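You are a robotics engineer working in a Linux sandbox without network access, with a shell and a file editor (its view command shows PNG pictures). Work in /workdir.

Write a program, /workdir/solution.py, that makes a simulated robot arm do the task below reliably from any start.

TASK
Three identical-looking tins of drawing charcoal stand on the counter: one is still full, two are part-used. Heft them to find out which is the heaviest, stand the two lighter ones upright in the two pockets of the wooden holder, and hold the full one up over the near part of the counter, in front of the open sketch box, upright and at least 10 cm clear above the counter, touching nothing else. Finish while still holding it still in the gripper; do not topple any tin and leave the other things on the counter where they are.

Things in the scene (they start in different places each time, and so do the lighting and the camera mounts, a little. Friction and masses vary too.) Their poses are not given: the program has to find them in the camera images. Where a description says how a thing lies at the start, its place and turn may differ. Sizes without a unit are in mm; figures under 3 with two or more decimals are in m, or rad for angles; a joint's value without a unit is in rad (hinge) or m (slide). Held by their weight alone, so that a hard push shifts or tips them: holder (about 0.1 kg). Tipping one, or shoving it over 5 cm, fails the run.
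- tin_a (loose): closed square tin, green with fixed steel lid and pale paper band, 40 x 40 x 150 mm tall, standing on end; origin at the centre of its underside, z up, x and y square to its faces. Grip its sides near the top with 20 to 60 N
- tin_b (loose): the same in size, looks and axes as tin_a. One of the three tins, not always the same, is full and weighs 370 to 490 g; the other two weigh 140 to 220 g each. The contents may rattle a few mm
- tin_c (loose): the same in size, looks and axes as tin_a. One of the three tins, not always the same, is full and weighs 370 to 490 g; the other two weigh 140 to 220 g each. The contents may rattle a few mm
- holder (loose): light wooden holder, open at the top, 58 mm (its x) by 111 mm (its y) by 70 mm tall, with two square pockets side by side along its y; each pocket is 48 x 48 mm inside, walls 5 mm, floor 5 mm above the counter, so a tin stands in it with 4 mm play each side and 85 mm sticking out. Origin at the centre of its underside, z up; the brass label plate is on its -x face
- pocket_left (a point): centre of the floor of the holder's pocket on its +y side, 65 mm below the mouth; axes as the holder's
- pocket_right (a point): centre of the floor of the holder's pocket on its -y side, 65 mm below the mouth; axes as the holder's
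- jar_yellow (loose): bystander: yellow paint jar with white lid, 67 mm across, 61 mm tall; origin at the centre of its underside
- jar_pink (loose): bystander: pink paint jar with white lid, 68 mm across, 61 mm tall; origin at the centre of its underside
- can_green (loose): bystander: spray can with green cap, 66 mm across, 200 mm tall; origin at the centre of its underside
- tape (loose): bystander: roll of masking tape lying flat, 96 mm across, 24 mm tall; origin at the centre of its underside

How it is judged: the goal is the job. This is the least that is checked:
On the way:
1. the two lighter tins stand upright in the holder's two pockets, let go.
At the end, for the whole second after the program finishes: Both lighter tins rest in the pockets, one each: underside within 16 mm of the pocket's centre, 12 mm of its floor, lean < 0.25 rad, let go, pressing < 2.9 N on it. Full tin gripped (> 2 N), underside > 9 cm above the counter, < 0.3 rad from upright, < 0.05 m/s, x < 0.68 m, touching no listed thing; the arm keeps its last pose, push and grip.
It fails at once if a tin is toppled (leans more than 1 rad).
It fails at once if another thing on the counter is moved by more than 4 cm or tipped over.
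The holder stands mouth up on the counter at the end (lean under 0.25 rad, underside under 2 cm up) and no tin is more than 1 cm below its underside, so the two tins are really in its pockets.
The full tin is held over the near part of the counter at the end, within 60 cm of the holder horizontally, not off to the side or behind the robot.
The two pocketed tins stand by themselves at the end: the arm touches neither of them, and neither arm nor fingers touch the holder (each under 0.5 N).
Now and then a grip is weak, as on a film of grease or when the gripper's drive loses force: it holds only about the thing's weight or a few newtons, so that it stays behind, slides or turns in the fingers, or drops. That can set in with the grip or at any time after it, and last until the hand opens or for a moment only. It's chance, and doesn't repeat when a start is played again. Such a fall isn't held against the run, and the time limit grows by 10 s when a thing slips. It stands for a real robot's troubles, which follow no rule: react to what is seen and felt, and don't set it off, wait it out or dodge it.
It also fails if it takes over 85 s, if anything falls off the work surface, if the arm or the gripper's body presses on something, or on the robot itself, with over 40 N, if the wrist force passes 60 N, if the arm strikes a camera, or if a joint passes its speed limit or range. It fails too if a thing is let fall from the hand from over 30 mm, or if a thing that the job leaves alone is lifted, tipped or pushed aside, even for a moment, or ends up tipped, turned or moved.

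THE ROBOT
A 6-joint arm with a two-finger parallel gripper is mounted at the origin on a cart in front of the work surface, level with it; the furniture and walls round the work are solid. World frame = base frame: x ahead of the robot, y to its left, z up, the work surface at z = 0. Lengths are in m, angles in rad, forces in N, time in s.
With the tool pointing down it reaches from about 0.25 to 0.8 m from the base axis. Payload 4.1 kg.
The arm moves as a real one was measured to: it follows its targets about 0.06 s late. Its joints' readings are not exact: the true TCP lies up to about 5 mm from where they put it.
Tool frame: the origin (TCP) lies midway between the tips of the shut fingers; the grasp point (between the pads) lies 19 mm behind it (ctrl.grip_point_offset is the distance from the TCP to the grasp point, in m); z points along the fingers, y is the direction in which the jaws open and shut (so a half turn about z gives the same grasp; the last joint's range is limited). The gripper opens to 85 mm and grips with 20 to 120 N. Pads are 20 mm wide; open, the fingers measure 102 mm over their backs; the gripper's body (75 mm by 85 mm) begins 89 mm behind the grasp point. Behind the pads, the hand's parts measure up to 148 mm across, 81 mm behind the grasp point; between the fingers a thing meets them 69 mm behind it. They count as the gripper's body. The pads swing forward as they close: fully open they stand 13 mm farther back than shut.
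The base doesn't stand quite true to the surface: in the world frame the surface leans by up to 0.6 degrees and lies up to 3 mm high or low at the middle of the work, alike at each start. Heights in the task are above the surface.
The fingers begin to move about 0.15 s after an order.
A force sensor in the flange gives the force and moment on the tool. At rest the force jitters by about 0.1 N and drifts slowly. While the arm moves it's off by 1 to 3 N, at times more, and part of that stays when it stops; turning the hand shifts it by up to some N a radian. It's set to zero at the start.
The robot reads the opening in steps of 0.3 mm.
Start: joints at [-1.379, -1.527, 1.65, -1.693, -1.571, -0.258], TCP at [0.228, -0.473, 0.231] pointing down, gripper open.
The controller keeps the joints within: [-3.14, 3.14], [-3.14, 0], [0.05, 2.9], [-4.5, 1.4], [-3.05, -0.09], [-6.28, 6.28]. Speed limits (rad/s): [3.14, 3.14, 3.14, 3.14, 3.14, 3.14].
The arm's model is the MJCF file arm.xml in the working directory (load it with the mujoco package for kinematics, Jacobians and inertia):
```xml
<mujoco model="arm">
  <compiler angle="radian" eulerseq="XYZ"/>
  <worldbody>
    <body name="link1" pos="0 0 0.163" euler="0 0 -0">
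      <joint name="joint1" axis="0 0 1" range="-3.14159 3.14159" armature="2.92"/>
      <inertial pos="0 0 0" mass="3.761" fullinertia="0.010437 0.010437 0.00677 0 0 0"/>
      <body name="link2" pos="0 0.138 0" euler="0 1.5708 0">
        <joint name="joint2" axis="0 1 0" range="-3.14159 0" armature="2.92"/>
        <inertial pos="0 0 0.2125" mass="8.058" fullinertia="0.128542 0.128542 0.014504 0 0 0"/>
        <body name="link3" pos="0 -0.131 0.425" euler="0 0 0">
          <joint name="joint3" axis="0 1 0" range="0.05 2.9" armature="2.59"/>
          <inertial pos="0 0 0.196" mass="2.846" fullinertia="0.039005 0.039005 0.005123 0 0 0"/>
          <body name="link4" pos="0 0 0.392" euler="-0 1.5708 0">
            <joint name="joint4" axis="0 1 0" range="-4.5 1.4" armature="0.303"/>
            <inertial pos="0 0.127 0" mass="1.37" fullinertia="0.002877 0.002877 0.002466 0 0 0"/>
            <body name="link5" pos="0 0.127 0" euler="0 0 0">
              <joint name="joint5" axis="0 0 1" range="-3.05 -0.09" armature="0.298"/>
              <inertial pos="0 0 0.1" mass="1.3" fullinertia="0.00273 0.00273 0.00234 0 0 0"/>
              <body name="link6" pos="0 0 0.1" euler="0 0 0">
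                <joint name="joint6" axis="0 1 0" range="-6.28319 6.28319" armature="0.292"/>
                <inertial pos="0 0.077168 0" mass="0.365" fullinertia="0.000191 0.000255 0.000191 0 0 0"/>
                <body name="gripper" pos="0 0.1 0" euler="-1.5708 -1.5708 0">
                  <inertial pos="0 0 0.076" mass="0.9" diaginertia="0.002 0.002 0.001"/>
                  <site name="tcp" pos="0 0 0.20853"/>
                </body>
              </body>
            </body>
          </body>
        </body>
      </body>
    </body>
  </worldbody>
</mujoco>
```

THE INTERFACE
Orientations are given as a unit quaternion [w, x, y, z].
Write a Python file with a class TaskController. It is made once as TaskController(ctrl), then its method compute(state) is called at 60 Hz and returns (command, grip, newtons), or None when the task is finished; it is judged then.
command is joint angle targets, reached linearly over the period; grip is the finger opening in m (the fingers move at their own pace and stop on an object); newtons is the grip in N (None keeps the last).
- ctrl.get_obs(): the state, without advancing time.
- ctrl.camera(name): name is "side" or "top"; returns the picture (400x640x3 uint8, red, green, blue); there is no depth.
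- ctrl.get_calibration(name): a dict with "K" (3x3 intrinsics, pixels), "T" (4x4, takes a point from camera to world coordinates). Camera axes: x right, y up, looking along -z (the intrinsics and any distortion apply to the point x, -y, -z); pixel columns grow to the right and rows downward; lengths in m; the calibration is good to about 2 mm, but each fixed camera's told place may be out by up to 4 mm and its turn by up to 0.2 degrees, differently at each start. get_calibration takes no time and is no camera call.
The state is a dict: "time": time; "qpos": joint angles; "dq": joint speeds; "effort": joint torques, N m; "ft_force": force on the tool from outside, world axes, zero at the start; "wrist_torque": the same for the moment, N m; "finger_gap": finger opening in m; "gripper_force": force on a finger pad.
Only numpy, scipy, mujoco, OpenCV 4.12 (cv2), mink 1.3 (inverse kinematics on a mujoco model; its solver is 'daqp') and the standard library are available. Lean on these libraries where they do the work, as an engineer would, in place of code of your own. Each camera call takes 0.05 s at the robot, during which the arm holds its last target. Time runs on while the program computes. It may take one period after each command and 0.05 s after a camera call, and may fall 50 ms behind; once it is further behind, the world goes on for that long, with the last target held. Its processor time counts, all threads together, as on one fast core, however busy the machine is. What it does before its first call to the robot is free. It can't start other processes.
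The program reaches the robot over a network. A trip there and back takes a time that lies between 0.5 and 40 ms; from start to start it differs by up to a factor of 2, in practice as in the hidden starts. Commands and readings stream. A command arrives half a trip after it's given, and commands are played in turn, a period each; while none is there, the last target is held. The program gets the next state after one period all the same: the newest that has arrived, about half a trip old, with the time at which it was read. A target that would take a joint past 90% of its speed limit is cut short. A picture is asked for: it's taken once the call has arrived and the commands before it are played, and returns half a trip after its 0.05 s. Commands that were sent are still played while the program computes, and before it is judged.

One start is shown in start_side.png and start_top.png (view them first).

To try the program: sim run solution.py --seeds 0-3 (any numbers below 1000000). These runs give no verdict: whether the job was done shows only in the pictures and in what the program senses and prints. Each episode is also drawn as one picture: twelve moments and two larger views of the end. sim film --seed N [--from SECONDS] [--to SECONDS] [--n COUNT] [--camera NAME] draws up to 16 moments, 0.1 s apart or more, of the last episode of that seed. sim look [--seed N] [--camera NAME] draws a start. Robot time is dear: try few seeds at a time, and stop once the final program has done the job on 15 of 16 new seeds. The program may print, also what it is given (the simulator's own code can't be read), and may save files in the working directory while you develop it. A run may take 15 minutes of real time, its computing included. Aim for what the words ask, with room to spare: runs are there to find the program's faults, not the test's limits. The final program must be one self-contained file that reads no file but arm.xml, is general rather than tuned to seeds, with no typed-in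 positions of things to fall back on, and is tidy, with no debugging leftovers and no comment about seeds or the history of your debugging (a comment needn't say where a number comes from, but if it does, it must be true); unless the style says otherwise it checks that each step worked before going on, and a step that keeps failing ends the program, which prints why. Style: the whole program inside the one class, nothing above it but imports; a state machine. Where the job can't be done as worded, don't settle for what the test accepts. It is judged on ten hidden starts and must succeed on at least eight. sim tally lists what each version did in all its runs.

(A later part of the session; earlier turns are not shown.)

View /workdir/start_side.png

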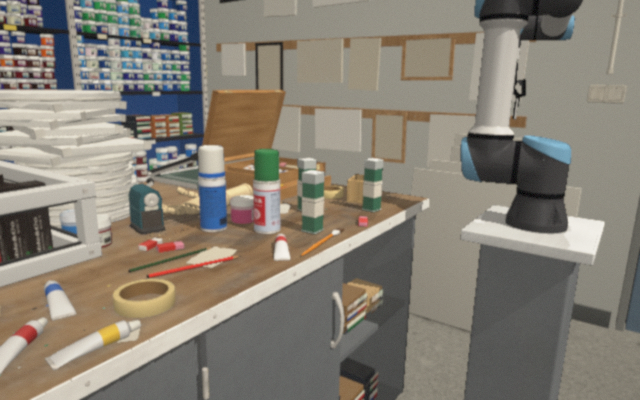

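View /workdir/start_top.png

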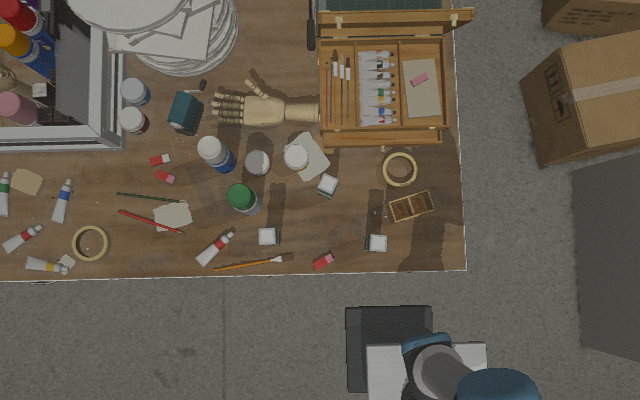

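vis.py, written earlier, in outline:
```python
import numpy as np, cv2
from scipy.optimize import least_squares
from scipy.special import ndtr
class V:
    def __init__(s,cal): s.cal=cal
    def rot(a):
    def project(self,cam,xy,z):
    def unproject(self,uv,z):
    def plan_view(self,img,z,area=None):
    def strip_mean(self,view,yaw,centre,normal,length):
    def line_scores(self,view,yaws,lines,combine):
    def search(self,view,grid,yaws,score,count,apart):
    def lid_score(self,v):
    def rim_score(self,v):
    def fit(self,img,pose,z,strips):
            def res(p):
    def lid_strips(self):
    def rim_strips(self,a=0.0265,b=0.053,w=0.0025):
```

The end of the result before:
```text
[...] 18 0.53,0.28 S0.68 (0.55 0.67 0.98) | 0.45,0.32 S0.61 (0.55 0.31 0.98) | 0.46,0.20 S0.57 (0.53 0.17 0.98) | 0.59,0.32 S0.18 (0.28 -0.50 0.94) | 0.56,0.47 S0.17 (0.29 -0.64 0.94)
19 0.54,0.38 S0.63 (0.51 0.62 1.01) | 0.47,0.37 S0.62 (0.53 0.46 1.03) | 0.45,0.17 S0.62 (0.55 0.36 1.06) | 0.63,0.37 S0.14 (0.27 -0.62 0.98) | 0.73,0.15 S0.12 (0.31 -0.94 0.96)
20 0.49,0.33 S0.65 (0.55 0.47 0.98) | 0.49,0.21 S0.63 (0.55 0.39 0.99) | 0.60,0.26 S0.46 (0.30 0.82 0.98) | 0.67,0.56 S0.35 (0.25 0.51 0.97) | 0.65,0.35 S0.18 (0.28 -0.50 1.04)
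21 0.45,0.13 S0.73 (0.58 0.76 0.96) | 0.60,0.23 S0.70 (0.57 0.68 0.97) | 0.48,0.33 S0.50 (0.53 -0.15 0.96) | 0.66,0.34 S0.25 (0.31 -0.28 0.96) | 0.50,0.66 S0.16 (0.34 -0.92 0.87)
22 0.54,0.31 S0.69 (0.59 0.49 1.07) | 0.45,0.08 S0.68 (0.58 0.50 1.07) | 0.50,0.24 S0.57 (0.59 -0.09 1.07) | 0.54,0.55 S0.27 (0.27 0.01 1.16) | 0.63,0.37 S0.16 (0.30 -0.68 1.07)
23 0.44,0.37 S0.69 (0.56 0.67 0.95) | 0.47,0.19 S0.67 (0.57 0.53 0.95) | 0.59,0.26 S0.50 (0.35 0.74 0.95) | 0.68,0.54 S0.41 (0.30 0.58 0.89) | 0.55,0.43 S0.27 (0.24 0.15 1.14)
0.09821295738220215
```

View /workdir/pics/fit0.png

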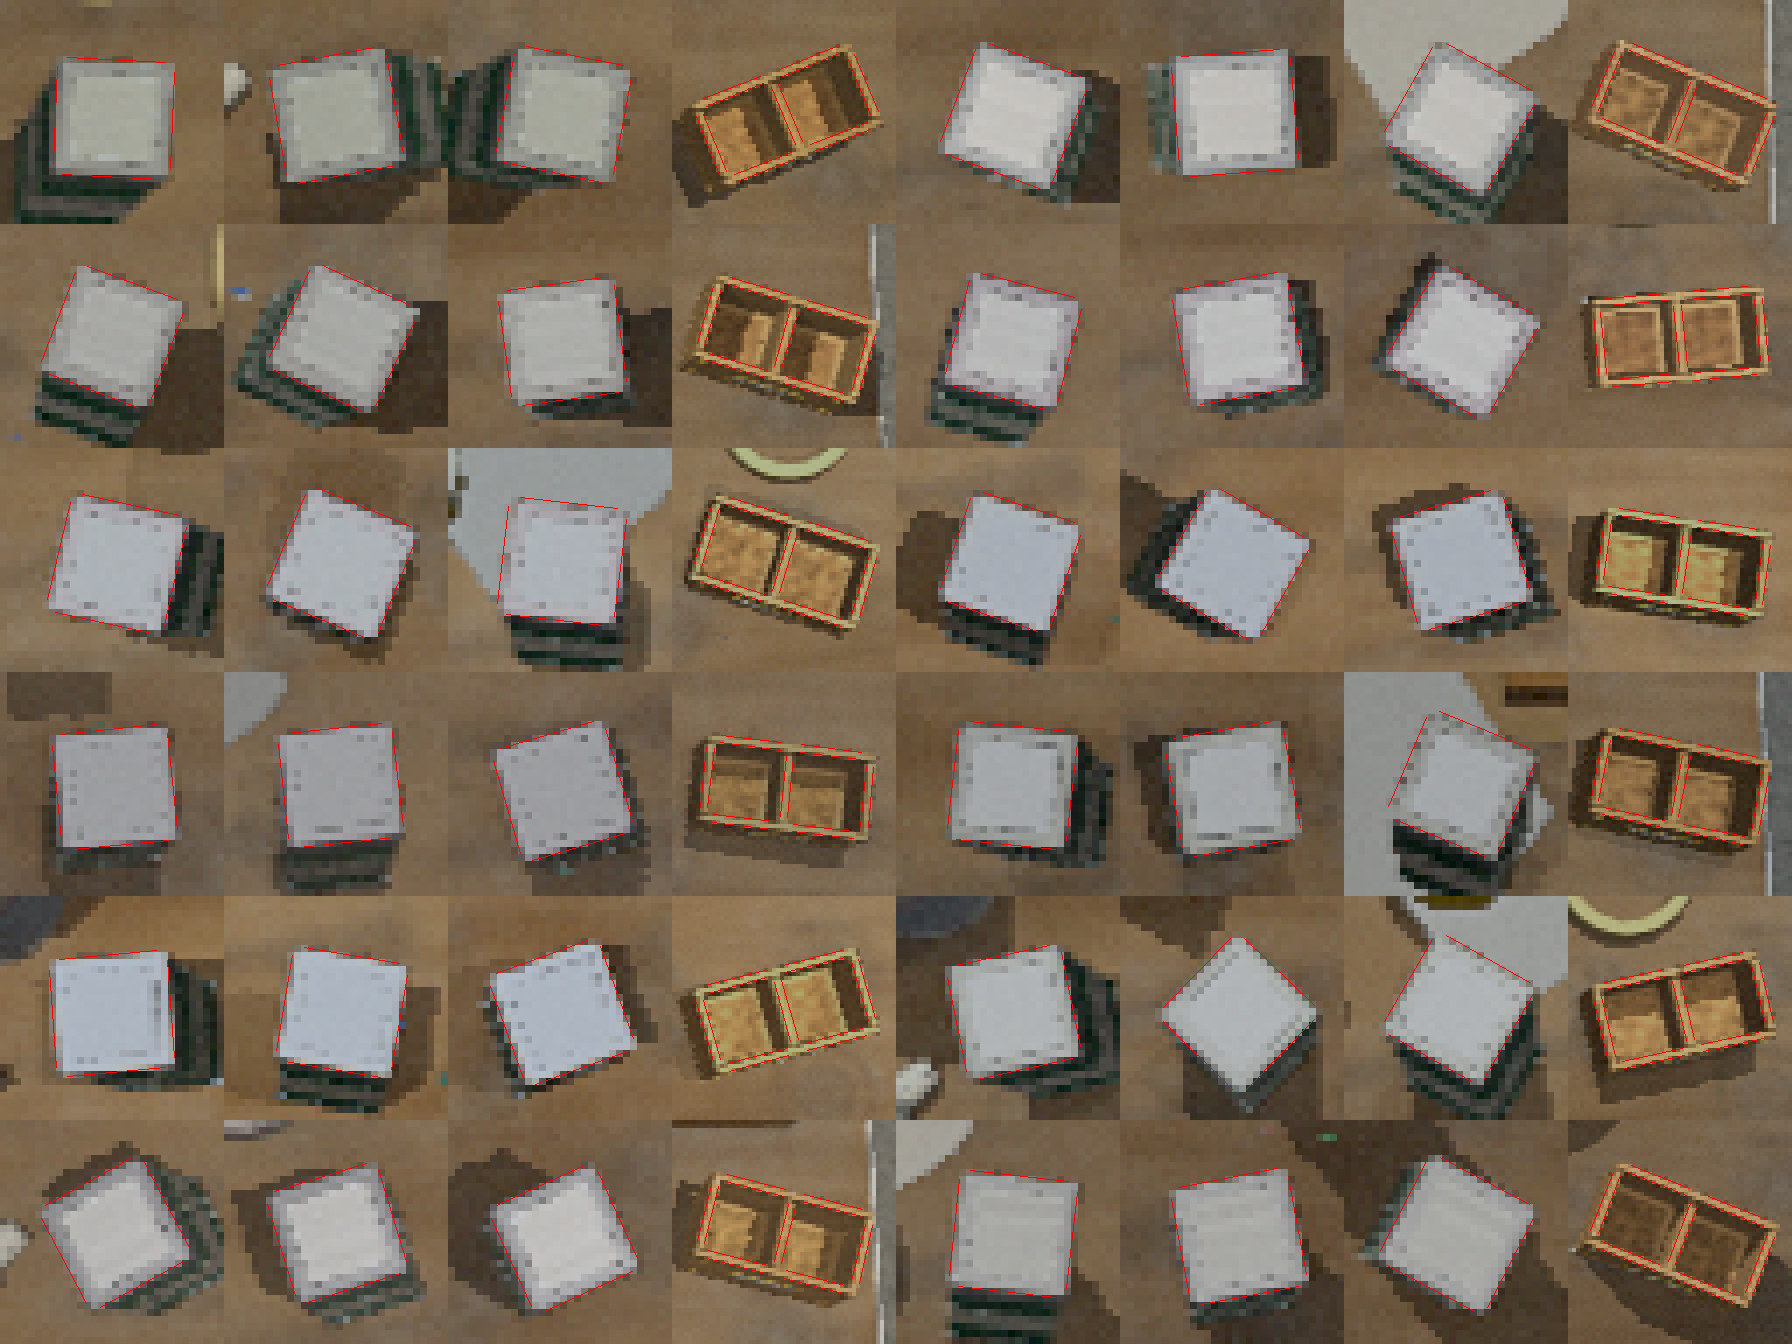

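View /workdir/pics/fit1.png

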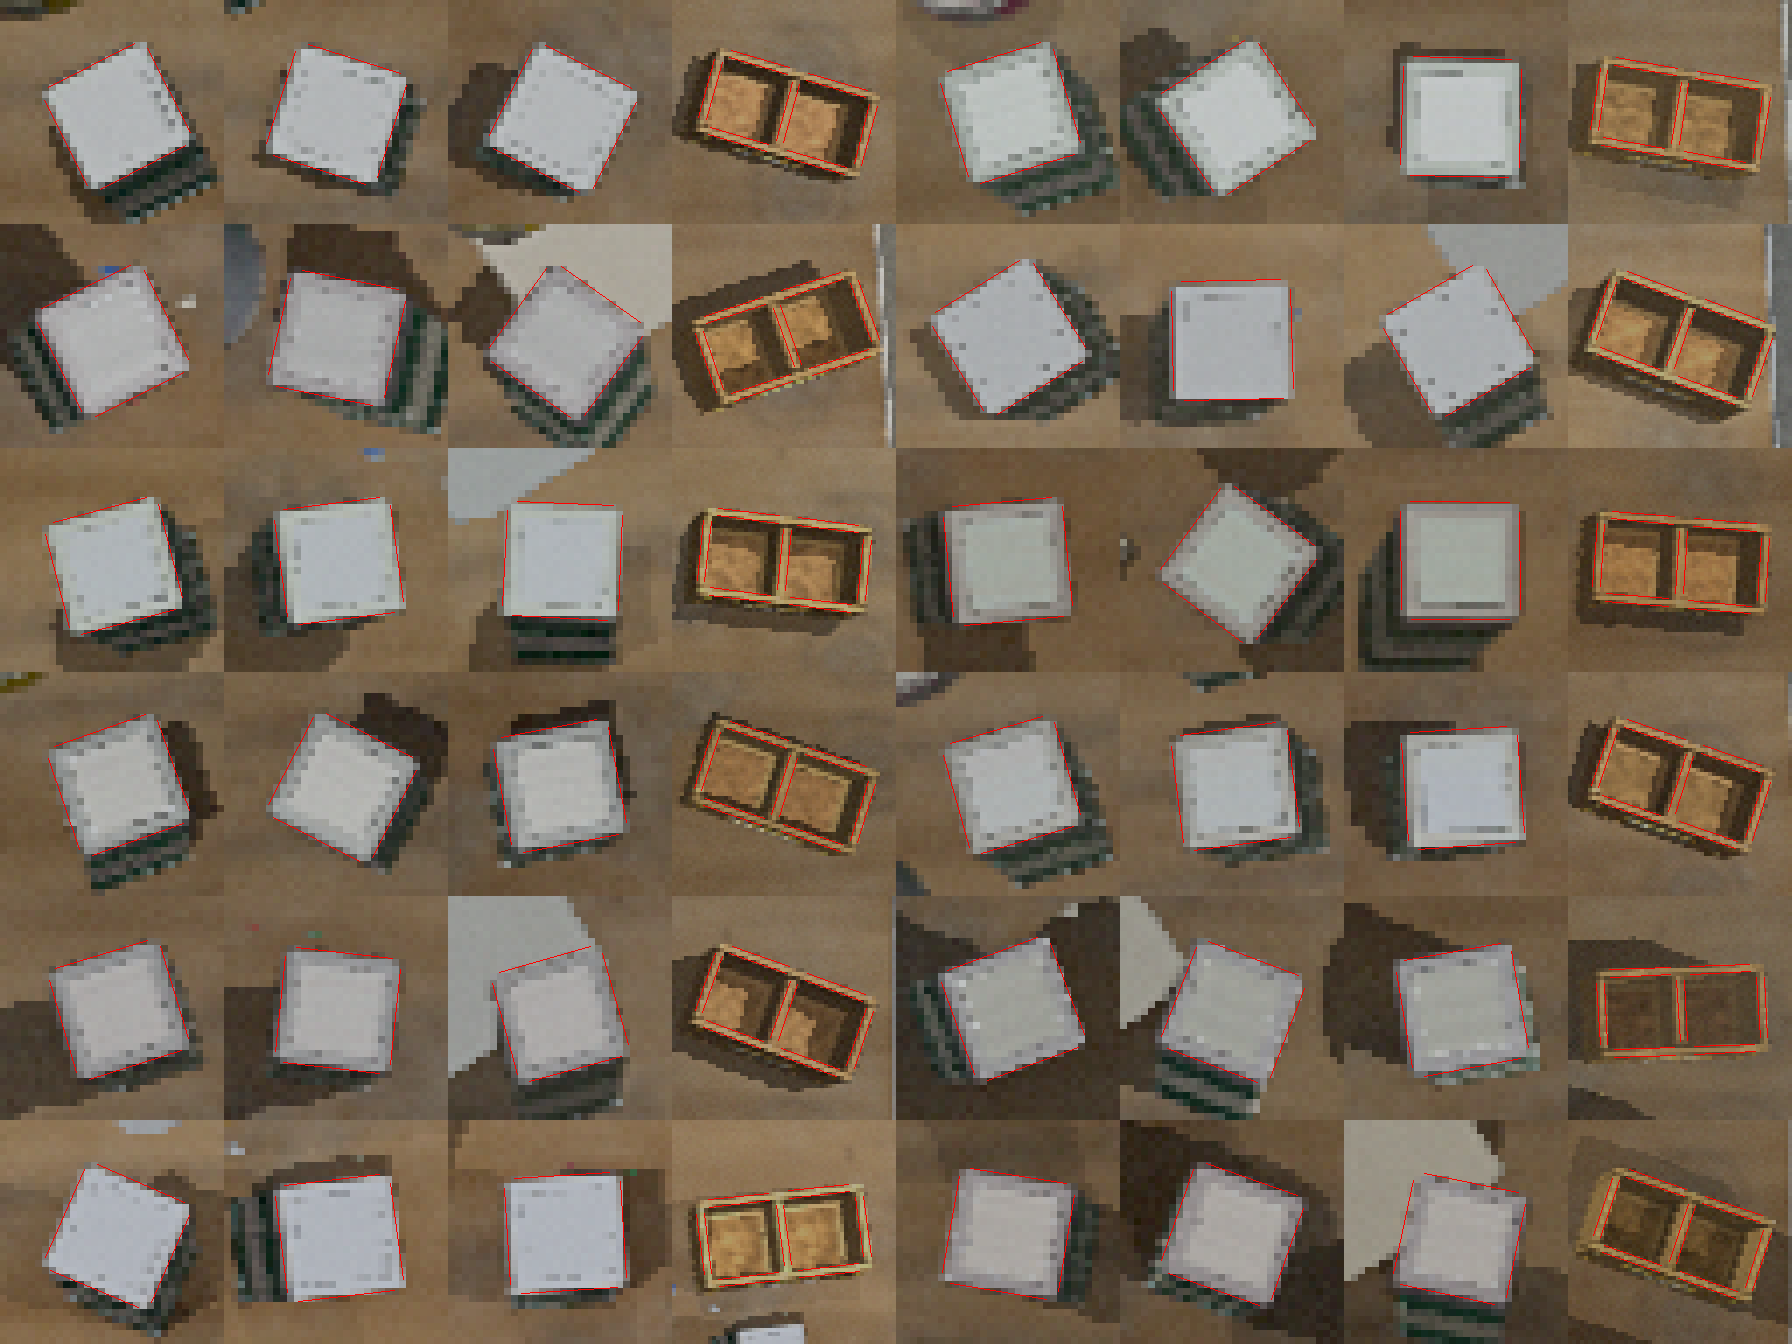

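```bash
cd /workdir; cat > vis3.py <<'E'
from vis import *
import pickle,glob
D=[pickle.load(open(f,'rb')) for f in sorted(glob.glob('data/*.pkl'))]
C=pickle.load(open('coarse.pk','rb'))
for name,vals in (('LID',(0.0195,0.02,0.0205,0.021)),('BLUR',(0.0008,0.0012,0.0016,0.002))):
  for val in vals:
    r=[];r2=[]
    for d,(L,H) in zip(D,C):
        v=V({n:d[n][1] for n in ('top','side')}); setattr(v,name,val); img=d['top'][0].astype(np.float32)
        v.fit(img,L[0][0],.15,v.lid_strips()); r.append(v.rms)
        v.fit(img,H[0][0],.07,v.rim_strips()); r2.append(v.rms)
    print(name,val,np.mean(r),np.mean(r2))
ims=[]
for d in D:
    v=V({n:d[n][1] for n in ('top','side')}); img=cv2.blur(d['top'][0].astype(np.float32),(3,3))
    R,G,B=img.transpose(2,0,1)
    s=''
    for nm,m,z in (('g',(G>1.4*R)&(G>1.25*B)&(G>45),0.2),('b',(B>1.6*R)&(B>1.25*G)&(B>25),0.07)):
        n,lab,st,cen=cv2.connectedComponentsWithStats(cv2.morphologyEx(m.astype(np.uint8),cv2.MORPH_OPEN,np.ones((3,3))))
        for k in range(1,n):
            p=v.unproject(cen[k:k+1],z)[0]
            if st[k,4]>30 and .28<p[0]<.8 and -.3<p[1]<.7: s+=' %s(%.3f,%.3f a%d)'%(nm,*p,st[k,4])
    view,g=v.plan_view(img,0.04,((0.28,1.05),(-0.3,0.7)))
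    sat=np.log((view[...,0]+1)/(view[...,2]+1))
    wood=np.median(sat[(sat>.25)])
    m=(sat>wood+0.3).astype(np.uint8)
    m=cv2.morphologyEx(m,cv2.MORPH_OPEN,np.ones((3,3)))
    n,lab,st,cen=cv2.connectedComponentsWithStats(m); k=1+st[1:,4].argmax(); P=g[lab==k]
    print(s,' box',P.min(0).round(2),P.max(0).round(2),wood.round(2))
    ims.append(cv2.resize((m*100+(lab==k)*155).astype(np.uint8)[::-1,::-1],None,fx=.5,fy=.5))
cv2.imwrite('pics/m.png',np.vstack([np.hstack(ims[i*6:i*6+6]) for i in range(4)]))
E
python vis3.py
```

View /workdir/pics/m.png

```text
LID 0.0195 14.610142829308407 17.76313876942876
LID 0.02 13.949901569394354 17.76313876942876
LID 0.0205 15.474743647160514 17.76313876942876
LID 0.021 18.07657692628057 17.76313876942876
BLUR 0.0008 14.511648960154167 16.61108540920065
BLUR 0.0012 14.707117092483207 17.08004957605424
BLUR 0.0016 15.474743647160514 17.76313876942876
BLUR 0.002 16.281403871511163 18.516383016000553
 g(0.498,0.582 a597) b(0.629,0.520 a153)  box [ 0.68 -0.07] [0.98 0.27] 0.54
 g(0.527,0.466 a574) b(0.635,0.516 a161)  box [ 0.68 -0.08] [0.99 0.27] 0.47
 g(0.559,0.524 a453) b(0.634,0.517 a144)  box [ 0.69 -0.08] [0.99 0.27] 0.49
 g(0.542,0.503 a525) b(0.632,0.511 a154)  box [ 0.68 -0.08] [0.99 0.27] 0.45
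 g(0.503,0.569 a502) b(0.630,0.514 a167)  box [ 0.69 -0.07] [0.98 0.27] 0.47
 g(0.529,0.542 a470) b(0.630,0.515 a148)  box [ 0.93 -0.07] [0.98 0.26] 0.52
 g(0.549,0.515 a461) b(0.627,0.523 a36)  box [ 1.   -0.09] [1.05 0.2 ] 0.44
 g(0.535,0.531 a500) b(0.634,0.515 a165)  box [ 0.68 -0.08] [0.99 0.27] 0.48
 g(0.531,0.515 a494) b(0.631,0.515 a162)  box [0.36 0.41] [0.38 0.56] 0.55
 g(0.550,0.520 a471) b(0.637,0.517 a167)  box [ 0.7  -0.07] [0.99 0.27] 0.49
 g(0.539,0.464 a500) b(0.627,0.521 a76)  box [ 0.68 -0.07] [0.99 0.27] 0.47
 g(0.529,0.458 a496) b(0.626,0.514 a179)  box [ 0.68 -0.08] [0.98 0.27] 0.47
 g(0.568,0.506 a485) b(0.635,0.517 a157)  box [ 0.68 -0.07] [0.98 0.27] 0.45
 g(0.527,0.497 a556) b(0.630,0.518 a89)  box [ 0.74 -0.08] [0.99 0.27] 0.44
 g(0.550,0.531 a612) b(0.628,0.521 a173)  box [ 0.68 -0.07] [0.99 0.27] 0.49
 g(0.540,0.430 a466)  box [0.7  0.07] [0.71 0.22] 0.46
 g(0.527,0.531 a481) b(0.631,0.512 a166)  box [ 0.69 -0.08] [0.98 0.26] 0.47
 g(0.535,0.464 a476)  box [0.99 0.01] [1.05 0.17] 0.56
 g(0.492,0.422 a495) b(0.633,0.518 a167)  box [ 0.68 -0.07] [0.99 0.27] 0.49
 g(0.495,0.461 a470) b(0.628,0.527 a49)  box [ 0.68 -0.07] [0.99 0.27] 0.47
 g(0.543,0.423 a447)  box [ 1.03 -0.08] [1.05 0.19] 0.43
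 g(0.514,0.554 a618) b(0.629,0.511 a147)  box [ 0.68 -0.08] [0.99 0.26] 0.46
 g(0.530,0.540 a474) b(0.769,0.104 a32) b(0.632,0.513 a143)  box [ 0.7  -0.08] [0.98 0.26] 0.5
 g(0.547,0.424 a484) b(0.632,0.513 a151)  box [ 0.68 -0.08] [0.99 0.27] 0.54
```

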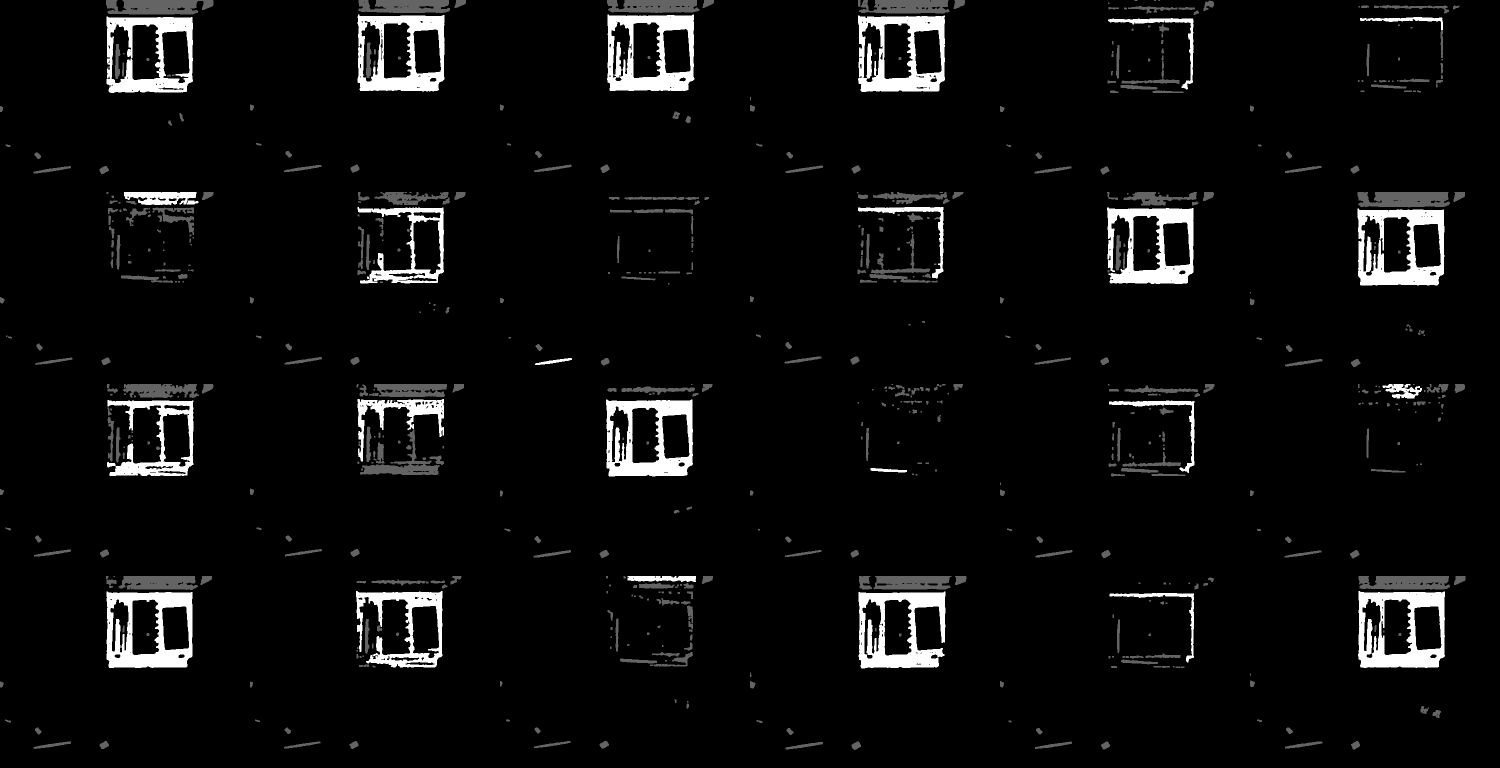

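```bash
cd /workdir; cat > solution.py <<'E'
from collections import deque

import cv2
import mink
import mujoco
import numpy as np
from scipy.optimize import least_squares
from scipy.special import ndtr


class TaskController:
    """Hefts three tins, stands the two light ones in the holder and holds up the full one.

    A state machine: each state_* method is a generator that yields once per control period
    and returns the name of the next state. Poses seen by the top camera are (x, y, yaw);
    the hand always points down and its pose is (x, y, height of the pads, jaw direction).
    """

    DT = 1 / 60
    TIN_HALF, TIN_H = 0.020, 0.150
    HOLDER_H, POCKET_Y, POCKET_FLOOR, WALL = 0.070, 0.0265, 0.005, 0.005
    CAN_RADIUS, CAN_H = 0.033, 0.200
    FULL_WEIGHT = 2.9           # N, between the heaviest light tin and the lightest full one

    GRIP = 45.0
    GRIP_Z = 0.125              # height of the pads on a standing tin
    PAD_SETBACK = 0.002         # how far the pads stand back when they hold a tin
    TRAVEL_Z = 0.25             # the empty hand clears the spray cans at this height
    HEFT_LIFT, CARRY_LIFT, HOLD_LIFT = 0.014, 0.090, 0.145
    MAX_TRIES = 4

    REACH = ((0.28, 0.80), (-0.30, 0.70))
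    CELL = 0.002

    def __init__(self, ctrl):
        cv2.setNumThreads(1)
        self.ctrl = ctrl
        model = mujoco.MjModel.from_xml_path("arm.xml")
        self.arm = mink.Configuration(model)
        self.ik_task = mink.FrameTask("tcp", "site", position_cost=1.0, orientation_cost=0.3)
        self.pad_offset = ctrl.grip_point_offset + self.PAD_SETBACK
        self.calibration = ctrl.get_calibration("top")

        self.obs = ctrl.get_obs()
        self.history = deque(maxlen=60)
        self.q = np.array(self.obs["qpos"], float)
        self.arm.update(self.q)
        tcp = self.arm.get_transform_frame_to_world("tcp", "site")
        jaw = tcp.rotation().as_matrix()[:, 1]
        self.pose = np.r_[tcp.translation() + [0, 0, self.pad_offset], np.arctan2(jaw[1], jaw[0])]
        self.park = self.pose.copy()
        self.opening = 0.085

        self.tins, self.holder, self.cans, self.box = [], None, [], None
        self.weights = {}           # tin -> N
        self.pockets = {}           # tin -> side of the holder it stands in (+1 or -1)
        self.set_down = {}          # tin -> hand pose at which it was let go since the last look
        self.fixes = []             # (jaw direction, seen xy, arm minus camera along the jaws)
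        self.tin = None             # the tin being worked on
        self.stand_z = None         # hand height at which the tin in hand stands on the counter
        self.tries = {}
        self.reason = None

        self.state = "look"
        self.running = self.state_look()

    def compute(self, state):
        self.obs = state
        self.history.append(np.r_[state["ft_force"], state["wrist_torque"]])
        while self.state not in ("done", "failed"):
            try:
                next(self.running)
                return self.q.copy(), self.opening, self.GRIP
            except StopIteration as end:
                self.state = end.value
                if self.state not in ("done", "failed"):
                    self.running = getattr(self, "state_" + self.state)()
        self.say("done" if self.state == "done" else "giving up: " + self.reason)
        return None

    def say(self, text):
        print(f"[{self.obs['time']:5.1f} s] {text}")

    def retry(self, step, why, then):
        """Counts a failure of a step; gives the state to go on with."""
        self.tries[step] = self.tries.get(step, 0) + 1
        self.say(why)
        if self.tries[step] < self.MAX_TRIES:
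            return then
        self.reason = f"{why} ({self.MAX_TRIES} times)"
        return "failed"

    # ------------------------------------------------------------------ states

    def state_look(self):
        """Takes the hand out of the view and finds everything."""
        yield from self.travel(self.park[:2], self.pose[3])
        yield from self.wait(0.1)
        image = self.ctrl.camera("top").astype(np.float32)
        tins, holder = self.find_tins(image), self.find_holder(image)
        if self.box is None:
            self.cans, self.box = self.find_cans(image), self.find_box(image)
        if len(tins) < 3 or holder is None or self.box is None:
            return self.retry("look", "cannot see three standing tins, the holder and the box", "look")
        if self.tins:
            order = min(((0, 1, 2), (0, 2, 1), (1, 0, 2), (1, 2, 0), (2, 0, 1), (2, 1, 0)),
                        key=lambda o: sum(np.linalg.norm(tins[k][:2] - old[:2]) for k, old in zip(o, self.tins)))
            tins = [tins[k] for k in order]
        self.tins, self.holder = tins, holder
        self.pockets = {i: side for i, tin in enumerate(tins) for side in (-1, 1)
                        if np.linalg.norm(tin[:2] - self.pocket(side)) < 0.016}
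        for i, hand in self.set_down.items():
            jaw = self.unit(hand[3])
            error = jaw @ (hand[:2] - tins[i][:2])
            if abs(error) < 0.018 and i not in self.pockets:
                self.fixes.append((jaw, tins[i][:2], error))
        self.set_down = {}
        return "choose"

    def state_choose(self):
        """Picks the tin to take next."""
        yield from ()
        todo = [i for i in range(3) if i not in self.weights]
        if not todo:
            todo = [i for i in range(3) if i != self.heaviest() and i not in self.pockets] or [self.heaviest()]
        self.tin = max(todo, key=lambda i: self.plan_grip(i)[0])
        return "grip"

    def state_grip(self):
        _, jaw, self.opening = self.plan_grip(self.tin)
        xy = self.to_arm(self.tins[self.tin][:2])
        yield from self.travel(xy, self.nearest_jaw(jaw))
        yield from self.move(z=self.TIN_H + 0.04)
        if not (yield from self.move(z=self.GRIP_Z, speed=0.12, guard=8.0)):
            return self.retry(("grip", self.tin), "the fingers met something on the way down", "look")
        yield from self.wait(0.35)
        self.empty = self.wrench(0.2)
        self.opening = 0.0
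        yield from self.fingers_settled()
        if not self.holding():
            yield from self.let_go()
            return self.retry(("grip", self.tin), "the fingers did not close on the tin", "look")
        self.stand_z = self.pose[2]
        return "heft"

    def state_heft(self):
        """Lifts the tin a little and weighs it, once after rising and once after sinking:
        a tin that slides in the fingers and still stands on the counter reads differently."""
        yield from self.move(z=self.stand_z + self.HEFT_LIFT, speed=0.05)
        yield from self.wait(0.4)
        first = self.empty[2] - self.wrench(0.2)[2]
        yield from self.move(z=self.stand_z + self.HEFT_LIFT - 0.005, speed=0.03)
        yield from self.wait(0.4)
        second = self.empty[2] - self.wrench(0.2)[2]
        self.say(f"tin {self.tin}: {first:.2f} {second:.2f}")
        if not self.holding() or second < 0.8 or abs(first - second) > 0.6:
            yield from self.put_down()
            return self.retry(("heft", self.tin), f"tin {self.tin} slipped while being lifted", "look")
        self.weights[self.tin] = (first + second) / 2
        if len(self.weights) == 3:
            if self.tin != self.heaviest():
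                return "carry"
            if len(self.pockets) == 2:
                return "hold"
        return "put_back"

    def state_put_back(self):
        yield from self.put_down()
        self.set_down[self.tin] = self.pose.copy()
        return "look"

    def state_carry(self):
        """Brings the tin over a free pocket, the far one first, jaws across the holder."""
        free = [side for side in (-1, 1) if side not in self.pockets.values()]
        self.side = max(free, key=lambda s: np.linalg.norm(self.pocket(s) - self.tins[self.tin][:2]))
        yield from self.carry(self.to_arm(self.pocket(self.side)), self.nearest_jaw(self.holder[2]), self.CARRY_LIFT)
        if not self.holding():
            yield from self.let_go()
            return self.retry("carry", f"tin {self.tin} dropped on the way", "look")
        return "insert"

    def state_insert(self):
        yield from self.wait(0.3)
        rim = self.stand_z + self.HOLDER_H
        touched = yield from self.feel_down(rim - 0.012, 0.025)
        if touched:
            self.say(f"RIM {self.pose[2] - rim:.4f}")
            yield from self.move(z=self.stand_z + self.CARRY_LIFT)
            self.reason = "rim"
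            return "failed"
        floor = self.stand_z + self.POCKET_FLOOR
        yield from self.move(z=floor + 0.008, speed=0.1, guard=6.0)
        touched = yield from self.feel_down(floor - 0.012, 0.015)
        self.say(f"floor {touched} {self.pose[2] - floor:.4f}")
        yield from self.let_go()
        self.tins[self.tin] = np.r_[self.pocket(self.side), self.holder[2]]
        return "look"

    def state_hold(self):
        yield from self.carry(self.hold_spot(), self.pose[3], self.HOLD_LIFT)
        yield from self.wait(0.6)
        if not self.holding():
            yield from self.let_go()
            return self.retry("hold", "the full tin dropped", "look")
        return "done"

    # ------------------------------------------------------------------ planning

    @staticmethod
    def unit(angle):
        return np.array([np.cos(angle), np.sin(angle)])

    @staticmethod
    def rot(angle):
        return np.array([[np.cos(angle), -np.sin(angle)], [np.sin(angle), np.cos(angle)]])

    def heaviest(self):
        return max(self.weights, key=self.weights.get)

    def pocket(self, side):
        return self.holder[:2] + self.rot(self.holder[2]) @ [0, side * self.POCKET_Y]

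    def nearest_jaw(self, jaw):
        """Of the two hand turns that give this jaw line, the one nearer the start's."""
        return self.park[3] + 1.2 + (jaw - self.park[3] - 1.2 + np.pi / 2) % np.pi - np.pi / 2

    def camera_error(self, xy):
        """Mean and covariance of arm minus camera coordinates at xy.

        A tin that was set down stands exactly between the jaws, so seeing it measures this
        error along the jaws. The model is a shift with a little turn and scale."""
        rows = [np.r_[jaw, jaw @ (p - xy), jaw @ self.rot(np.pi / 2) @ (p - xy)] for jaw, p, _ in self.fixes]
        rows = np.reshape(rows, (-1, 4)) / 0.0007
        errors = np.array([error for _, _, error in self.fixes]) / 0.0007
        cov = np.linalg.inv(rows.T @ rows + np.diag(np.array([0.005, 0.005, 0.003, 0.003]) ** -2))
        return (cov @ rows.T @ errors)[:2], cov[:2, :2]

    def to_arm(self, xy):
        return xy + self.camera_error(xy)[0]

    def plan_grip(self, i):
        """(merit, jaw direction, opening) of the better pair of faces of tin i."""
        tin = self.tins[i]
        cov = self.camera_error(tin[:2])[1]
        corners = np.array([(x, y) for x in (-1, 0, 1) for y in (-1, 0, 1)]) * self.TIN_HALF
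        options = []
        for jaw in (tin[2], tin[2] + np.pi / 2):
            doubt = np.sqrt(self.unit(jaw) @ cov @ self.unit(jaw))
            opening = 2 * (self.TIN_HALF + 0.006 + 1.6 * doubt)

            def gap(points, half_length):
                local = np.abs((np.atleast_2d(points) - tin[:2]) @ self.rot(jaw)) - [half_length, 0.02]
                return (np.linalg.norm(local.clip(0), axis=1) + local.max(axis=1).clip(None, 0)).min()

            gaps = [gap(t[:2] + corners @ self.rot(t[2]).T, opening / 2 + 0.018)
                    for k, t in enumerate(self.tins) if k != i]
            gaps += [gap(can, 0.074) - self.CAN_RADIUS - 0.005 for can in self.cans]
            room = min(gaps) - 1.6 * doubt
            options.append((min(room, 0.012) + doubt + 0.01 * room, jaw, opening))
        return max(options)

    def hold_spot(self):
        """The spot in front of the sketch box that is farthest from the holder."""
        (x, y0), (_, y1) = self.box
        spots = np.array([(x - 0.2, y) for y in np.linspace(y0 + 0.06, y1 - 0.06, 12)])
        return spots[np.linalg.norm(spots - self.holder[:2], axis=1).argmax()]

    def route(self, goal):
        """Way points for the tin in hand that lead round the other tins and the cans."""
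        start = self.pose[:2]
        things = [(t[:2], 0.070) for k, t in enumerate(self.tins) if k != self.tin]
        things += [(can, 0.085) for can in self.cans]
        grid = np.mgrid[0.36:0.68:0.01, -0.2:0.6:0.01].reshape(2, -1).T
        vias = np.vstack([(start + goal) / 2, grid])
        cost = np.linalg.norm(vias - start, axis=1) + np.linalg.norm(vias - goal, axis=1)
        cost[0] -= 0.01
        for centre, keep in things:
            centre = self.to_arm(centre)
            for end in (start, goal):
                leg = vias - end
                along = (leg @ (centre - end) / ((leg ** 2).sum(axis=1) + 1e-9)).clip(0, 1)
                nearest = np.linalg.norm(end + along[:, None] * leg - centre, axis=1)
                cost += 100 * (min(keep, np.linalg.norm(end - centre) - 0.001) - nearest).clip(0)
        best = cost.argmin()
        return [goal] if best == 0 else [vias[best], goal]

    # ------------------------------------------------------------------ motion

    def command(self, pose):
        self.pose = np.array(pose, float)
        c, s = self.unit(pose[3])
        rotation = mink.SO3.from_matrix(np.array([[-s, c, 0], [c, s, 0], [0, 0, -1.0]]))
        self.ik_task.set_target(mink.SE3.from_rotation_and_translation(rotation, self.pose[:3] - [0, 0, self.pad_offset]))
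        for _ in range(2):
            self.arm.integrate_inplace(mink.solve_ik(self.arm, [self.ik_task], 1.0, "daqp", damping=1e-8), 1.0)
        self.q = self.arm.q

    def wait(self, seconds):
        for _ in range(round(seconds / self.DT)):
            yield

    def wrench(self, seconds):
        return np.mean(list(self.history)[-max(1, round(seconds / self.DT)):], axis=0)

    def move(self, xy=None, z=None, jaw=None, speed=0.35, guard=None):
        """Straight minimum-jerk move at a peak speed; False if an upward force cut it short."""
        start, goal = self.pose.copy(), self.pose.copy()
        for part, value in ((slice(0, 2), xy), (2, z), (3, jaw)):
            if value is not None:
                goal[part] = value
        length, turn = np.linalg.norm(goal[:3] - start[:3]), abs(goal[3] - start[3])
        if length < 1e-4 and turn < 1e-3:
            return True
        seconds = max(1.875 * length / speed, 1.875 * turn / 1.8, np.sqrt(5.8 * length / 2.5), 0.25)
        steps = int(np.ceil(seconds / self.DT))
        rest = self.wrench(0.1)[2]
        for t in np.arange(1, steps + 1) / steps:
            if guard and self.wrench(0.03)[2] - rest > guard:
                return False
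            self.command(start + (goal - start) * t ** 3 * (10 - 15 * t + 6 * t * t))
            yield
        return True

    def travel(self, xy, jaw):
        """Moves the empty hand, above everything on the counter."""
        yield from self.move(z=self.TRAVEL_Z)
        yield from self.move(xy, jaw=jaw, speed=0.9)

    def carry(self, goal, jaw, lift):
        yield from self.move(z=self.stand_z + lift, speed=0.2)
        for xy in self.route(goal):
            yield from self.move(xy, jaw=jaw, speed=0.3)

    def feel_down(self, lowest, speed):
        """Lowers the tin until it bears on something; False if it never does."""
        rest = self.wrench(0.15)[2]
        while self.pose[2] > lowest:
            if self.wrench(0.03)[2] - rest > 3.0:
                return True
            self.command(self.pose - [0, 0, speed * self.DT, 0])
            yield
        return False

    def put_down(self):
        yield from self.move(z=self.stand_z, speed=0.04)
        yield from self.let_go()

    def let_go(self):
        self.opening = 2 * self.TIN_HALF + 0.014
        yield from self.fingers_settled()

    def fingers_settled(self):
        yield from self.wait(0.25)
        gaps = deque(maxlen=8)
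        for _ in range(120):
            gaps.append(self.obs["finger_gap"])
            if len(gaps) == gaps.maxlen and np.ptp(gaps) < 0.0005:
                return
            yield

    def holding(self):
        return abs(self.obs["finger_gap"] - 2 * self.TIN_HALF) < 0.004

    # ------------------------------------------------------------------ vision

    def project(self, xy, z):
        K, T = self.calibration["K"], self.calibration["T"]
        points = np.concatenate([xy, np.full(xy.shape[:-1] + (1,), z)], axis=-1)
        pixels = ((points - T[:3, 3]) @ T[:3, :3] * [1, -1, -1]) @ K.T
        return pixels[..., :2] / pixels[..., 2:]

    def unproject(self, pixels, z):
        K, T = self.calibration["K"], self.calibration["T"]
        rays = (np.c_[pixels, np.ones(len(pixels))] @ np.linalg.inv(K).T * [1, -1, -1]) @ T[:3, :3].T
        return T[:2, 3] + rays[:, :2] * (z - T[2, 3]) / rays[:, 2:]

    def plan_view(self, image, z, area):
        """The picture resampled on a level grid at height z, and that grid."""
        (x0, x1), (y0, y1) = area
        grid = np.dstack(np.mgrid[x0:x1:self.CELL, y0:y1:self.CELL])
        pixels = self.project(grid, z).astype(np.float32)
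        return cv2.remap(image, pixels, None, cv2.INTER_LINEAR, borderMode=cv2.BORDER_REPLICATE), grid

    def search(self, channel, z, area, yaws, score, count):
        """The best (pose, score) pairs of a shape whose score is given for yaw zero."""
        view, grid = self.plan_view(np.log(channel + 10), z, area)
        h, w = view.shape
        n = int(np.hypot(h, w))
        best, best_yaw = np.full((h, w), -np.inf), np.zeros((h, w))
        for yaw in yaws:
            turn = cv2.getRotationMatrix2D((w / 2, h / 2), -np.degrees(yaw), 1)
            turn[:, 2] += ((n - w) / 2, (n - h) / 2)
            scores = score(cv2.warpAffine(view, turn, (n, n), borderMode=cv2.BORDER_REPLICATE))
            scores = cv2.warpAffine(scores, turn, (w, h), flags=cv2.INTER_LINEAR | cv2.WARP_INVERSE_MAP)
            best_yaw[scores > best] = yaw
            best = np.maximum(best, scores)
        found = []
        for _ in range(count):
            r, c = np.unravel_index(best.argmax(), best.shape)
            found.append((np.r_[grid[r, c], best_yaw[r, c]], best[r, c]))
            best[max(r - 12, 0):r + 13, max(c - 12, 0):c + 13] = -np.inf
        return found

    @staticmethod
    def lid_score(view):
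        """High at the centre of an even 20-cell square that is brighter than its surround."""
        inside = cv2.blur(view, (15, 15))
        rough = np.sqrt((cv2.blur(view * view, (15, 15)) - inside ** 2).clip(0))
        total = 0
        for axis, strip in ((0, (17, 1)), (1, (1, 17))):
            mean = cv2.blur(view, strip)
            for sign in (1, -1):
                step = np.minimum(np.roll(mean, 9 * sign, axis), inside) - np.roll(mean, 12 * sign, axis)
                total = total + step.clip(-0.1, 0.6)
        return total / 4 - rough

    @staticmethod
    def rim_score(view):
        """High at the centre of the holder's seven bright wall tops."""
        total = 0
        for axis, strip, walls in ((0, (21, 1), ((-13, -13), (-13, 13), (13, -13), (13, 13))),
                                   (1, (1, 21), ((0, -26), (0, 0), (0, 26)))):
            mean = cv2.blur(view, strip)
            near = np.maximum(np.roll(mean, 2, axis), np.roll(mean, -2, axis))
            far = (np.roll(mean, 3, axis) + np.roll(mean, -3, axis)) / 2
            ridge = (mean - (near + far) / 2).clip(-0.1, 0.3)
            total = total + sum(np.roll(ridge, wall, (0, 1)) for wall in walls)
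        return total / 7

    def refine(self, image, pose, z, strips):
        """Fits a pose to a fraction of a pixel. Each strip (centre, normal, half length, edges)
        is a run of straight, parallel edges with an even colour between them."""
        centre = self.project(pose[:2], z).round().astype(int)
        pixels = (np.mgrid[-32:33, -32:33].reshape(2, -1).T + centre).clip(0, [639, 399])
        points, colours = self.unproject(pixels, z), image[pixels[:, 1], pixels[:, 0]]
        for blur in (0.0022, 0.0012):
            local = (points - pose[:2]) @ self.rot(pose[2])
            parts = []
            for middle, normal, half, edges in strips:
                across, along = (local - middle) @ normal, (local - middle) @ [normal[1], -normal[0]]
                near = (np.abs(along) < half) & (across > edges[0] - 0.0045) & (across < edges[-1] + 0.0045)
                parts.append((points[near], colours[near], normal, np.dot(middle, normal) + np.array(edges)))

            def misfit(p):
                out = []
                for xy, rgb, normal, edges in parts:
                    across = (xy - p[:2]) @ self.rot(p[2]) @ normal
                    basis = np.c_[np.ones(len(xy)), ndtr((across[:, None] - edges) / blur)]
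                    out.append((rgb - basis @ np.linalg.lstsq(basis, rgb, rcond=1e-6)[0]).ravel())
                return np.concatenate(out)

            pose = least_squares(misfit, pose, x_scale=[0.001, 0.001, 0.03], max_nfev=15, ftol=1e-4).x
        return pose

    def tin_likeness(self, image, pose):
        """Positive if the lid is grey and the flanks below it are dark green or grey."""
        square = np.array([(1, 1), (1, -1), (-1, -1), (-1, 1)]) @ self.rot(pose[2]).T
        outline = np.vstack([self.project(pose[:2] + 0.019 * square, z) for z in (0.005, self.TIN_H)])
        lid = self.project(pose[:2] + 0.023 * square, self.TIN_H)
        flanks = np.zeros(image.shape[:2], np.uint8)
        cv2.fillConvexPoly(flanks, cv2.convexHull((outline * 16).astype(np.int32)), 1, shift=4)
        cv2.fillConvexPoly(flanks, (lid * 16).astype(np.int32), 0, shift=4)
        grey = cv2.getRectSubPix(image, (9, 9), tuple(lid.mean(axis=0))).mean(axis=(0, 1)) + 1
        r, g, b = (image[flanks > 0] / grey).T
        votes = np.where((r < 1.12 * g) & (g < 0.65), 1, -1) - 4 * (b > 1.3 * g + 0.02)
        return 0.2 * votes.sum() / (len(votes) + 15) - 2 * max(0, abs(np.log(grey[2] / grey[0])) - 0.22)

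    def find_tins(self, image):
        found = self.search(image[..., 2], self.TIN_H, self.REACH, np.radians(np.arange(0, 90, 7.5)), self.lid_score, 16)
        ranked = sorted(((score + self.tin_likeness(image, pose), tuple(pose)) for pose, score in found), reverse=True)
        self.ranked = ranked
        strips = [((0, 0), normal, 0.017, [self.TIN_HALF]) for normal in ((1, 0), (-1, 0), (0, 1), (0, -1))]
        return [self.refine(image, np.array(pose), self.TIN_H, strips) for score, pose in ranked[:3] if score > 0.3]

    def find_holder(self, image):
        if self.pockets or any(np.linalg.norm(t[:2] - self.holder[:2]) < 0.04 for t in self.tins):
            return self.holder
        area, yaws = self.REACH, np.radians(np.arange(-90, 90, 4))
        if self.holder is not None:
            area = [(c - 0.12, c + 0.12) for c in self.holder[:2]]
        (pose, score), = self.search(image[..., :2].mean(axis=2), self.HOLDER_H, area, yaws, self.rim_score, 1)
        edges, step = [-self.WALL / 2, self.WALL / 2], self.POCKET_Y
        strips = [((x, y), (1, 0), 0.02, edges) for x in (-step, step) for y in (-step, step)]
        strips += [((0, y), (0, 1), 0.02, edges) for y in (-2 * step, 0, 2 * step)]
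        return self.refine(image, pose, self.HOLDER_H, strips) if score > 0.12 else None

    def find_cans(self, image):
        """Centres of the tall spray cans, by the green cap of one and the blue body of the other."""
        r, g, b = cv2.blur(image, (3, 3)).transpose(2, 0, 1)
        cans = []
        for mask, z, least in (((g > 1.4 * r) & (g > 1.25 * b) & (g > 45), 0.185, 200),
                               ((b > 1.45 * r) & (b > 1.2 * g) & (b > 20), 0.085, 35)):
            mask = cv2.morphologyEx(mask.astype(np.uint8), cv2.MORPH_OPEN, np.ones((3, 3)))
            _, _, stats, centres = cv2.connectedComponentsWithStats(mask)
            cans += list(self.unproject(centres[1:][stats[1:, cv2.CC_STAT_AREA] > least], z))
        return cans

    def find_box(self, image):
        """Near-right and far-left corners of the sketch box: the largest patch more orange than the counter."""
        view, grid = self.plan_view(cv2.blur(image, (3, 3)), 0.04, ((0.28, 1.0), self.REACH[1]))
        orange = np.log((view[..., 0] + 1) / (view[..., 2] + 1))
        mask = (orange > np.median(orange[orange > 0.25]) + 0.18).astype(np.uint8)
        count, labels, stats, _ = cv2.connectedComponentsWithStats(cv2.morphologyEx(mask, cv2.MORPH_OPEN, np.ones((3, 3))))
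        if count < 2:
            return None
        patch = grid[labels == 1 + stats[1:, cv2.CC_STAT_AREA].argmax()]
        return np.percentile(patch, (1, 99), axis=0)
E
cat > devtail.py <<'E'

import pickle, time, os
_Base=TaskController
class _C:
    def __init__(s,c,o): s._c=c; s._o=o
    def __getattr__(s,n): return getattr(s._c,n)
    def camera(s,n):
        im=s._c.camera(n); s._o._ims.append((s._o.obs['time'],n,im)); return im
class TaskController(_Base):
    def __init__(s,ctrl):
        s._log=[]; s._ims=[]; s._looks=[]; s._fn='logs/%d.pkl'%time.time_ns(); os.makedirs('logs',exist_ok=True)
        s._cal={n:ctrl.get_calibration(n) for n in ('top','side')}
        super().__init__(_C(ctrl,s)); print(s._fn); s._f=open(s._fn,'wb'); pickle.dump(('cal',s._cal),s._f)
    def compute(s,st):
        prev=s.state
        r=super().compute(st)
        pickle.dump(('t',st,s.state,s.pose.copy(),s.opening,s.q.copy()),s._f)
        while s._ims: pickle.dump(('im',)+s._ims.pop(0),s._f)
        if prev=='look' and s.state!='look' and s.tins:
            pickle.dump(('look',st['time'],s.tins,s.holder,s.fixes),s._f)
            print('  look %.1f'%st['time'],[(t*[1e3,1e3,57.3]).round(1).tolist() for t in s.tins+[s.holder]],'c',(s.camera_error(s.holder[:2])[0]*1e3).round(1),{i:((s.tins[i][:2]-s.pocket(k))@s.rot(s.holder[2])*1e3).round(1).tolist() for i,k in s.pockets.items()})
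        s._f.flush()
        return r
E
cat > offl.py <<'E'
import pickle,glob,time,numpy as np
from solution import TaskController
class C:
    grip_point_offset=0.0188
    def __init__(s,d): s.d=d
    def get_calibration(s,n): return s.d[n][1]
    def get_obs(s): return s.d['st']
for f in sorted(glob.glob('data/*.pkl')):
    d=pickle.load(open(f,'rb')); t=TaskController(C(d)); im=d['top'][0].astype(np.float32); t0=time.process_time()
    tins=t.find_tins(im); t.holder=t.find_holder(im); t.tins=tins; t.cans=t.find_cans(im); t.box=t.find_box(im)
    print('%.2f'%(time.process_time()-t0),[round(float(r[0]),2) for r in t.ranked[:5]],t.box.round(2).tolist(),len(t.cans),[(np.array(t.plan_grip(i))*[1e3,57.3,1e3]).round().tolist() for i in range(3)])
print(t.park)
E
OMP_NUM_THREADS=1 python offl.py
```

```text
0.46 [0.71, 0.7, 0.68, 0.24, 0.22] [[0.68, -0.07], [0.98, 0.27]] 6 [[18.0, 86.0, 68.0], [17.0, 9.0, 68.0], [18.0, 77.0, 68.0]]
0.45 [0.69, 0.68, 0.52, 0.19, 0.17] [[0.69, -0.08], [0.99, 0.27]] 6 [[17.0, 160.0, 68.0], [18.0, 4.0, 68.0], [18.0, 61.0, 68.0]]
0.46 [0.69, 0.68, 0.6, 0.31, 0.2] [[0.69, -0.08], [0.99, 0.27]] 5 [[18.0, 158.0, 68.0], [18.0, 153.0, 68.0], [18.0, 6.0, 68.0]]
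0.45 [0.67, 0.63, 0.55, 0.24, 0.18] [[0.68, -0.08], [0.98, 0.26]] 8 [[18.0, 75.0, 68.0], [18.0, 9.0, 68.0], [18.0, 60.0, 68.0]]
0.44 [0.66, 0.58, 0.46, 0.27, 0.17] [[0.68, -0.07], [0.97, 0.27]] 8 [[18.0, 166.0, 68.0], [18.0, 156.0, 68.0], [18.0, 82.0, 68.0]]
0.46 [0.68, 0.66, 0.63, 0.15, 0.13] [[0.68, -0.07], [0.98, 0.25]] 4 [[18.0, 70.0, 68.0], [18.0, 149.0, 68.0], [18.0, 15.0, 68.0]]
0.47 [0.68, 0.66, 0.59, 0.36, 0.13] [[0.69, -0.08], [0.99, 0.27]] 6 [[17.0, 97.0, 68.0], [17.0, 97.0, 68.0], [18.0, 17.0, 68.0]]
0.46 [0.67, 0.55, 0.45, 0.18, 0.16] [[0.69, -0.08], [0.99, 0.27]] 9 [[18.0, 173.0, 68.0], [18.0, 99.0, 68.0], [18.0, 67.0, 68.0]]
0.47 [0.7, 0.64, 0.58, 0.16, 0.12] [[0.71, -0.08], [0.98, 0.26]] 7 [[7.0, 4.0, 68.0], [17.0, 79.0, 68.0], [17.0, 108.0, 68.0]]
0.51 [0.72, 0.64, 0.59, 0.15, 0.15] [[0.69, -0.07], [0.99, 0.27]] 6 [[17.0, 103.0, 68.0], [17.0, 136.0, 68.0], [17.0, 151.0, 68.0]]
0.47 [0.68, 0.65, 0.57, 0.21, 0.12] [[0.68, -0.07], [0.98, 0.27]] 5 [[17.0, 117.0, 68.0], [17.0, 15.0, 68.0], [18.0, 112.0, 68.0]]
0.49 [0.7, 0.67, 0.64, 0.26, 0.21] [[0.68, -0.08], [0.98, 0.27]] 6 [[17.0, 84.0, 68.0], [17.0, 102.0, 68.0], [17.0, 153.0, 68.0]]
0.52 [0.69, 0.68, 0.57, 0.16, 0.12] [[0.68, -0.07], [0.98, 0.27]] 6 [[17.0, 118.0, 68.0], [11.0, 164.0, 68.0], [18.0, 154.0, 68.0]]
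0.50 [0.71, 0.7, 0.55, 0.26, 0.17] [[0.69, -0.08], [0.99, 0.27]] 6 [[17.0, 16.0, 68.0], [18.0, 32.0, 68.0], [18.0, -2.0, 68.0]]
0.50 [0.73, 0.73, 0.52, 0.26, 0.15] [[0.68, -0.07], [0.98, 0.27]] 6 [[17.0, 167.0, 68.0], [18.0, 114.0, 68.0], [18.0, 53.0, 68.0]]
0.52 [0.71, 0.65, 0.61, 0.31, 0.14] [[0.68, -0.07], [0.98, 0.27]] 4 [[17.0, 122.0, 68.0], [18.0, 0.0, 68.0], [17.0, 29.0, 68.0]]
0.53 [0.68, 0.67, 0.62, 0.18, 0.16] [[0.68, -0.08], [0.98, 0.26]] 7 [[18.0, 97.0, 68.0], [18.0, 15.0, 68.0], [18.0, 177.0, 68.0]]
0.51 [0.69, 0.64, 0.63, 0.31, 0.16] [[0.68, -0.07], [0.98, 0.26]] 5 [[18.0, 94.0, 68.0], [10.0, 143.0, 68.0], [18.0, 88.0, 68.0]]
0.49 [0.68, 0.6, 0.55, 0.17, 0.14] [[0.68, -0.07], [1.0, 0.27]] 6 [[17.0, 109.0, 68.0], [9.0, 153.0, 68.0], [17.0, 100.0, 68.0]]
0.49 [0.63, 0.62, 0.62, 0.14, 0.12] [[0.68, -0.07], [0.98, 0.27]] 5 [[-3.0, 15.0, 68.0], [18.0, 3.0, 68.0], [-4.0, 7.0, 68.0]]
0.51 [0.66, 0.63, 0.46, 0.3, 0.18] [[0.69, -0.07], [0.99, 0.27]] 4 [[17.0, 108.0, 68.0], [17.0, 85.0, 68.0], [18.0, 107.0, 68.0]]
0.55 [0.73, 0.7, 0.52, 0.25, 0.16] [[0.68, -0.08], [0.98, 0.26]] 6 [[18.0, 108.0, 68.0], [18.0, 68.0, 68.0], [18.0, 9.0, 68.0]]
0.52 [0.68, 0.68, 0.57, 0.24, 0.16] [[0.68, -0.08], [0.98, 0.26]] 5 [[18.0, 7.0, 68.0], [17.0, 157.0, 68.0], [17.0, 4.0, 68.0]]
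0.50 [0.69, 0.67, 0.5, 0.34, 0.2] [[0.68, -0.08], [1.0, 0.26]] 5 [[17.0, 82.0, 68.0], [18.0, 162.0, 68.0], [18.0, 80.0, 68.0]]
[ 0.22826441 -0.47277531  0.25196284 -2.69179665]
```

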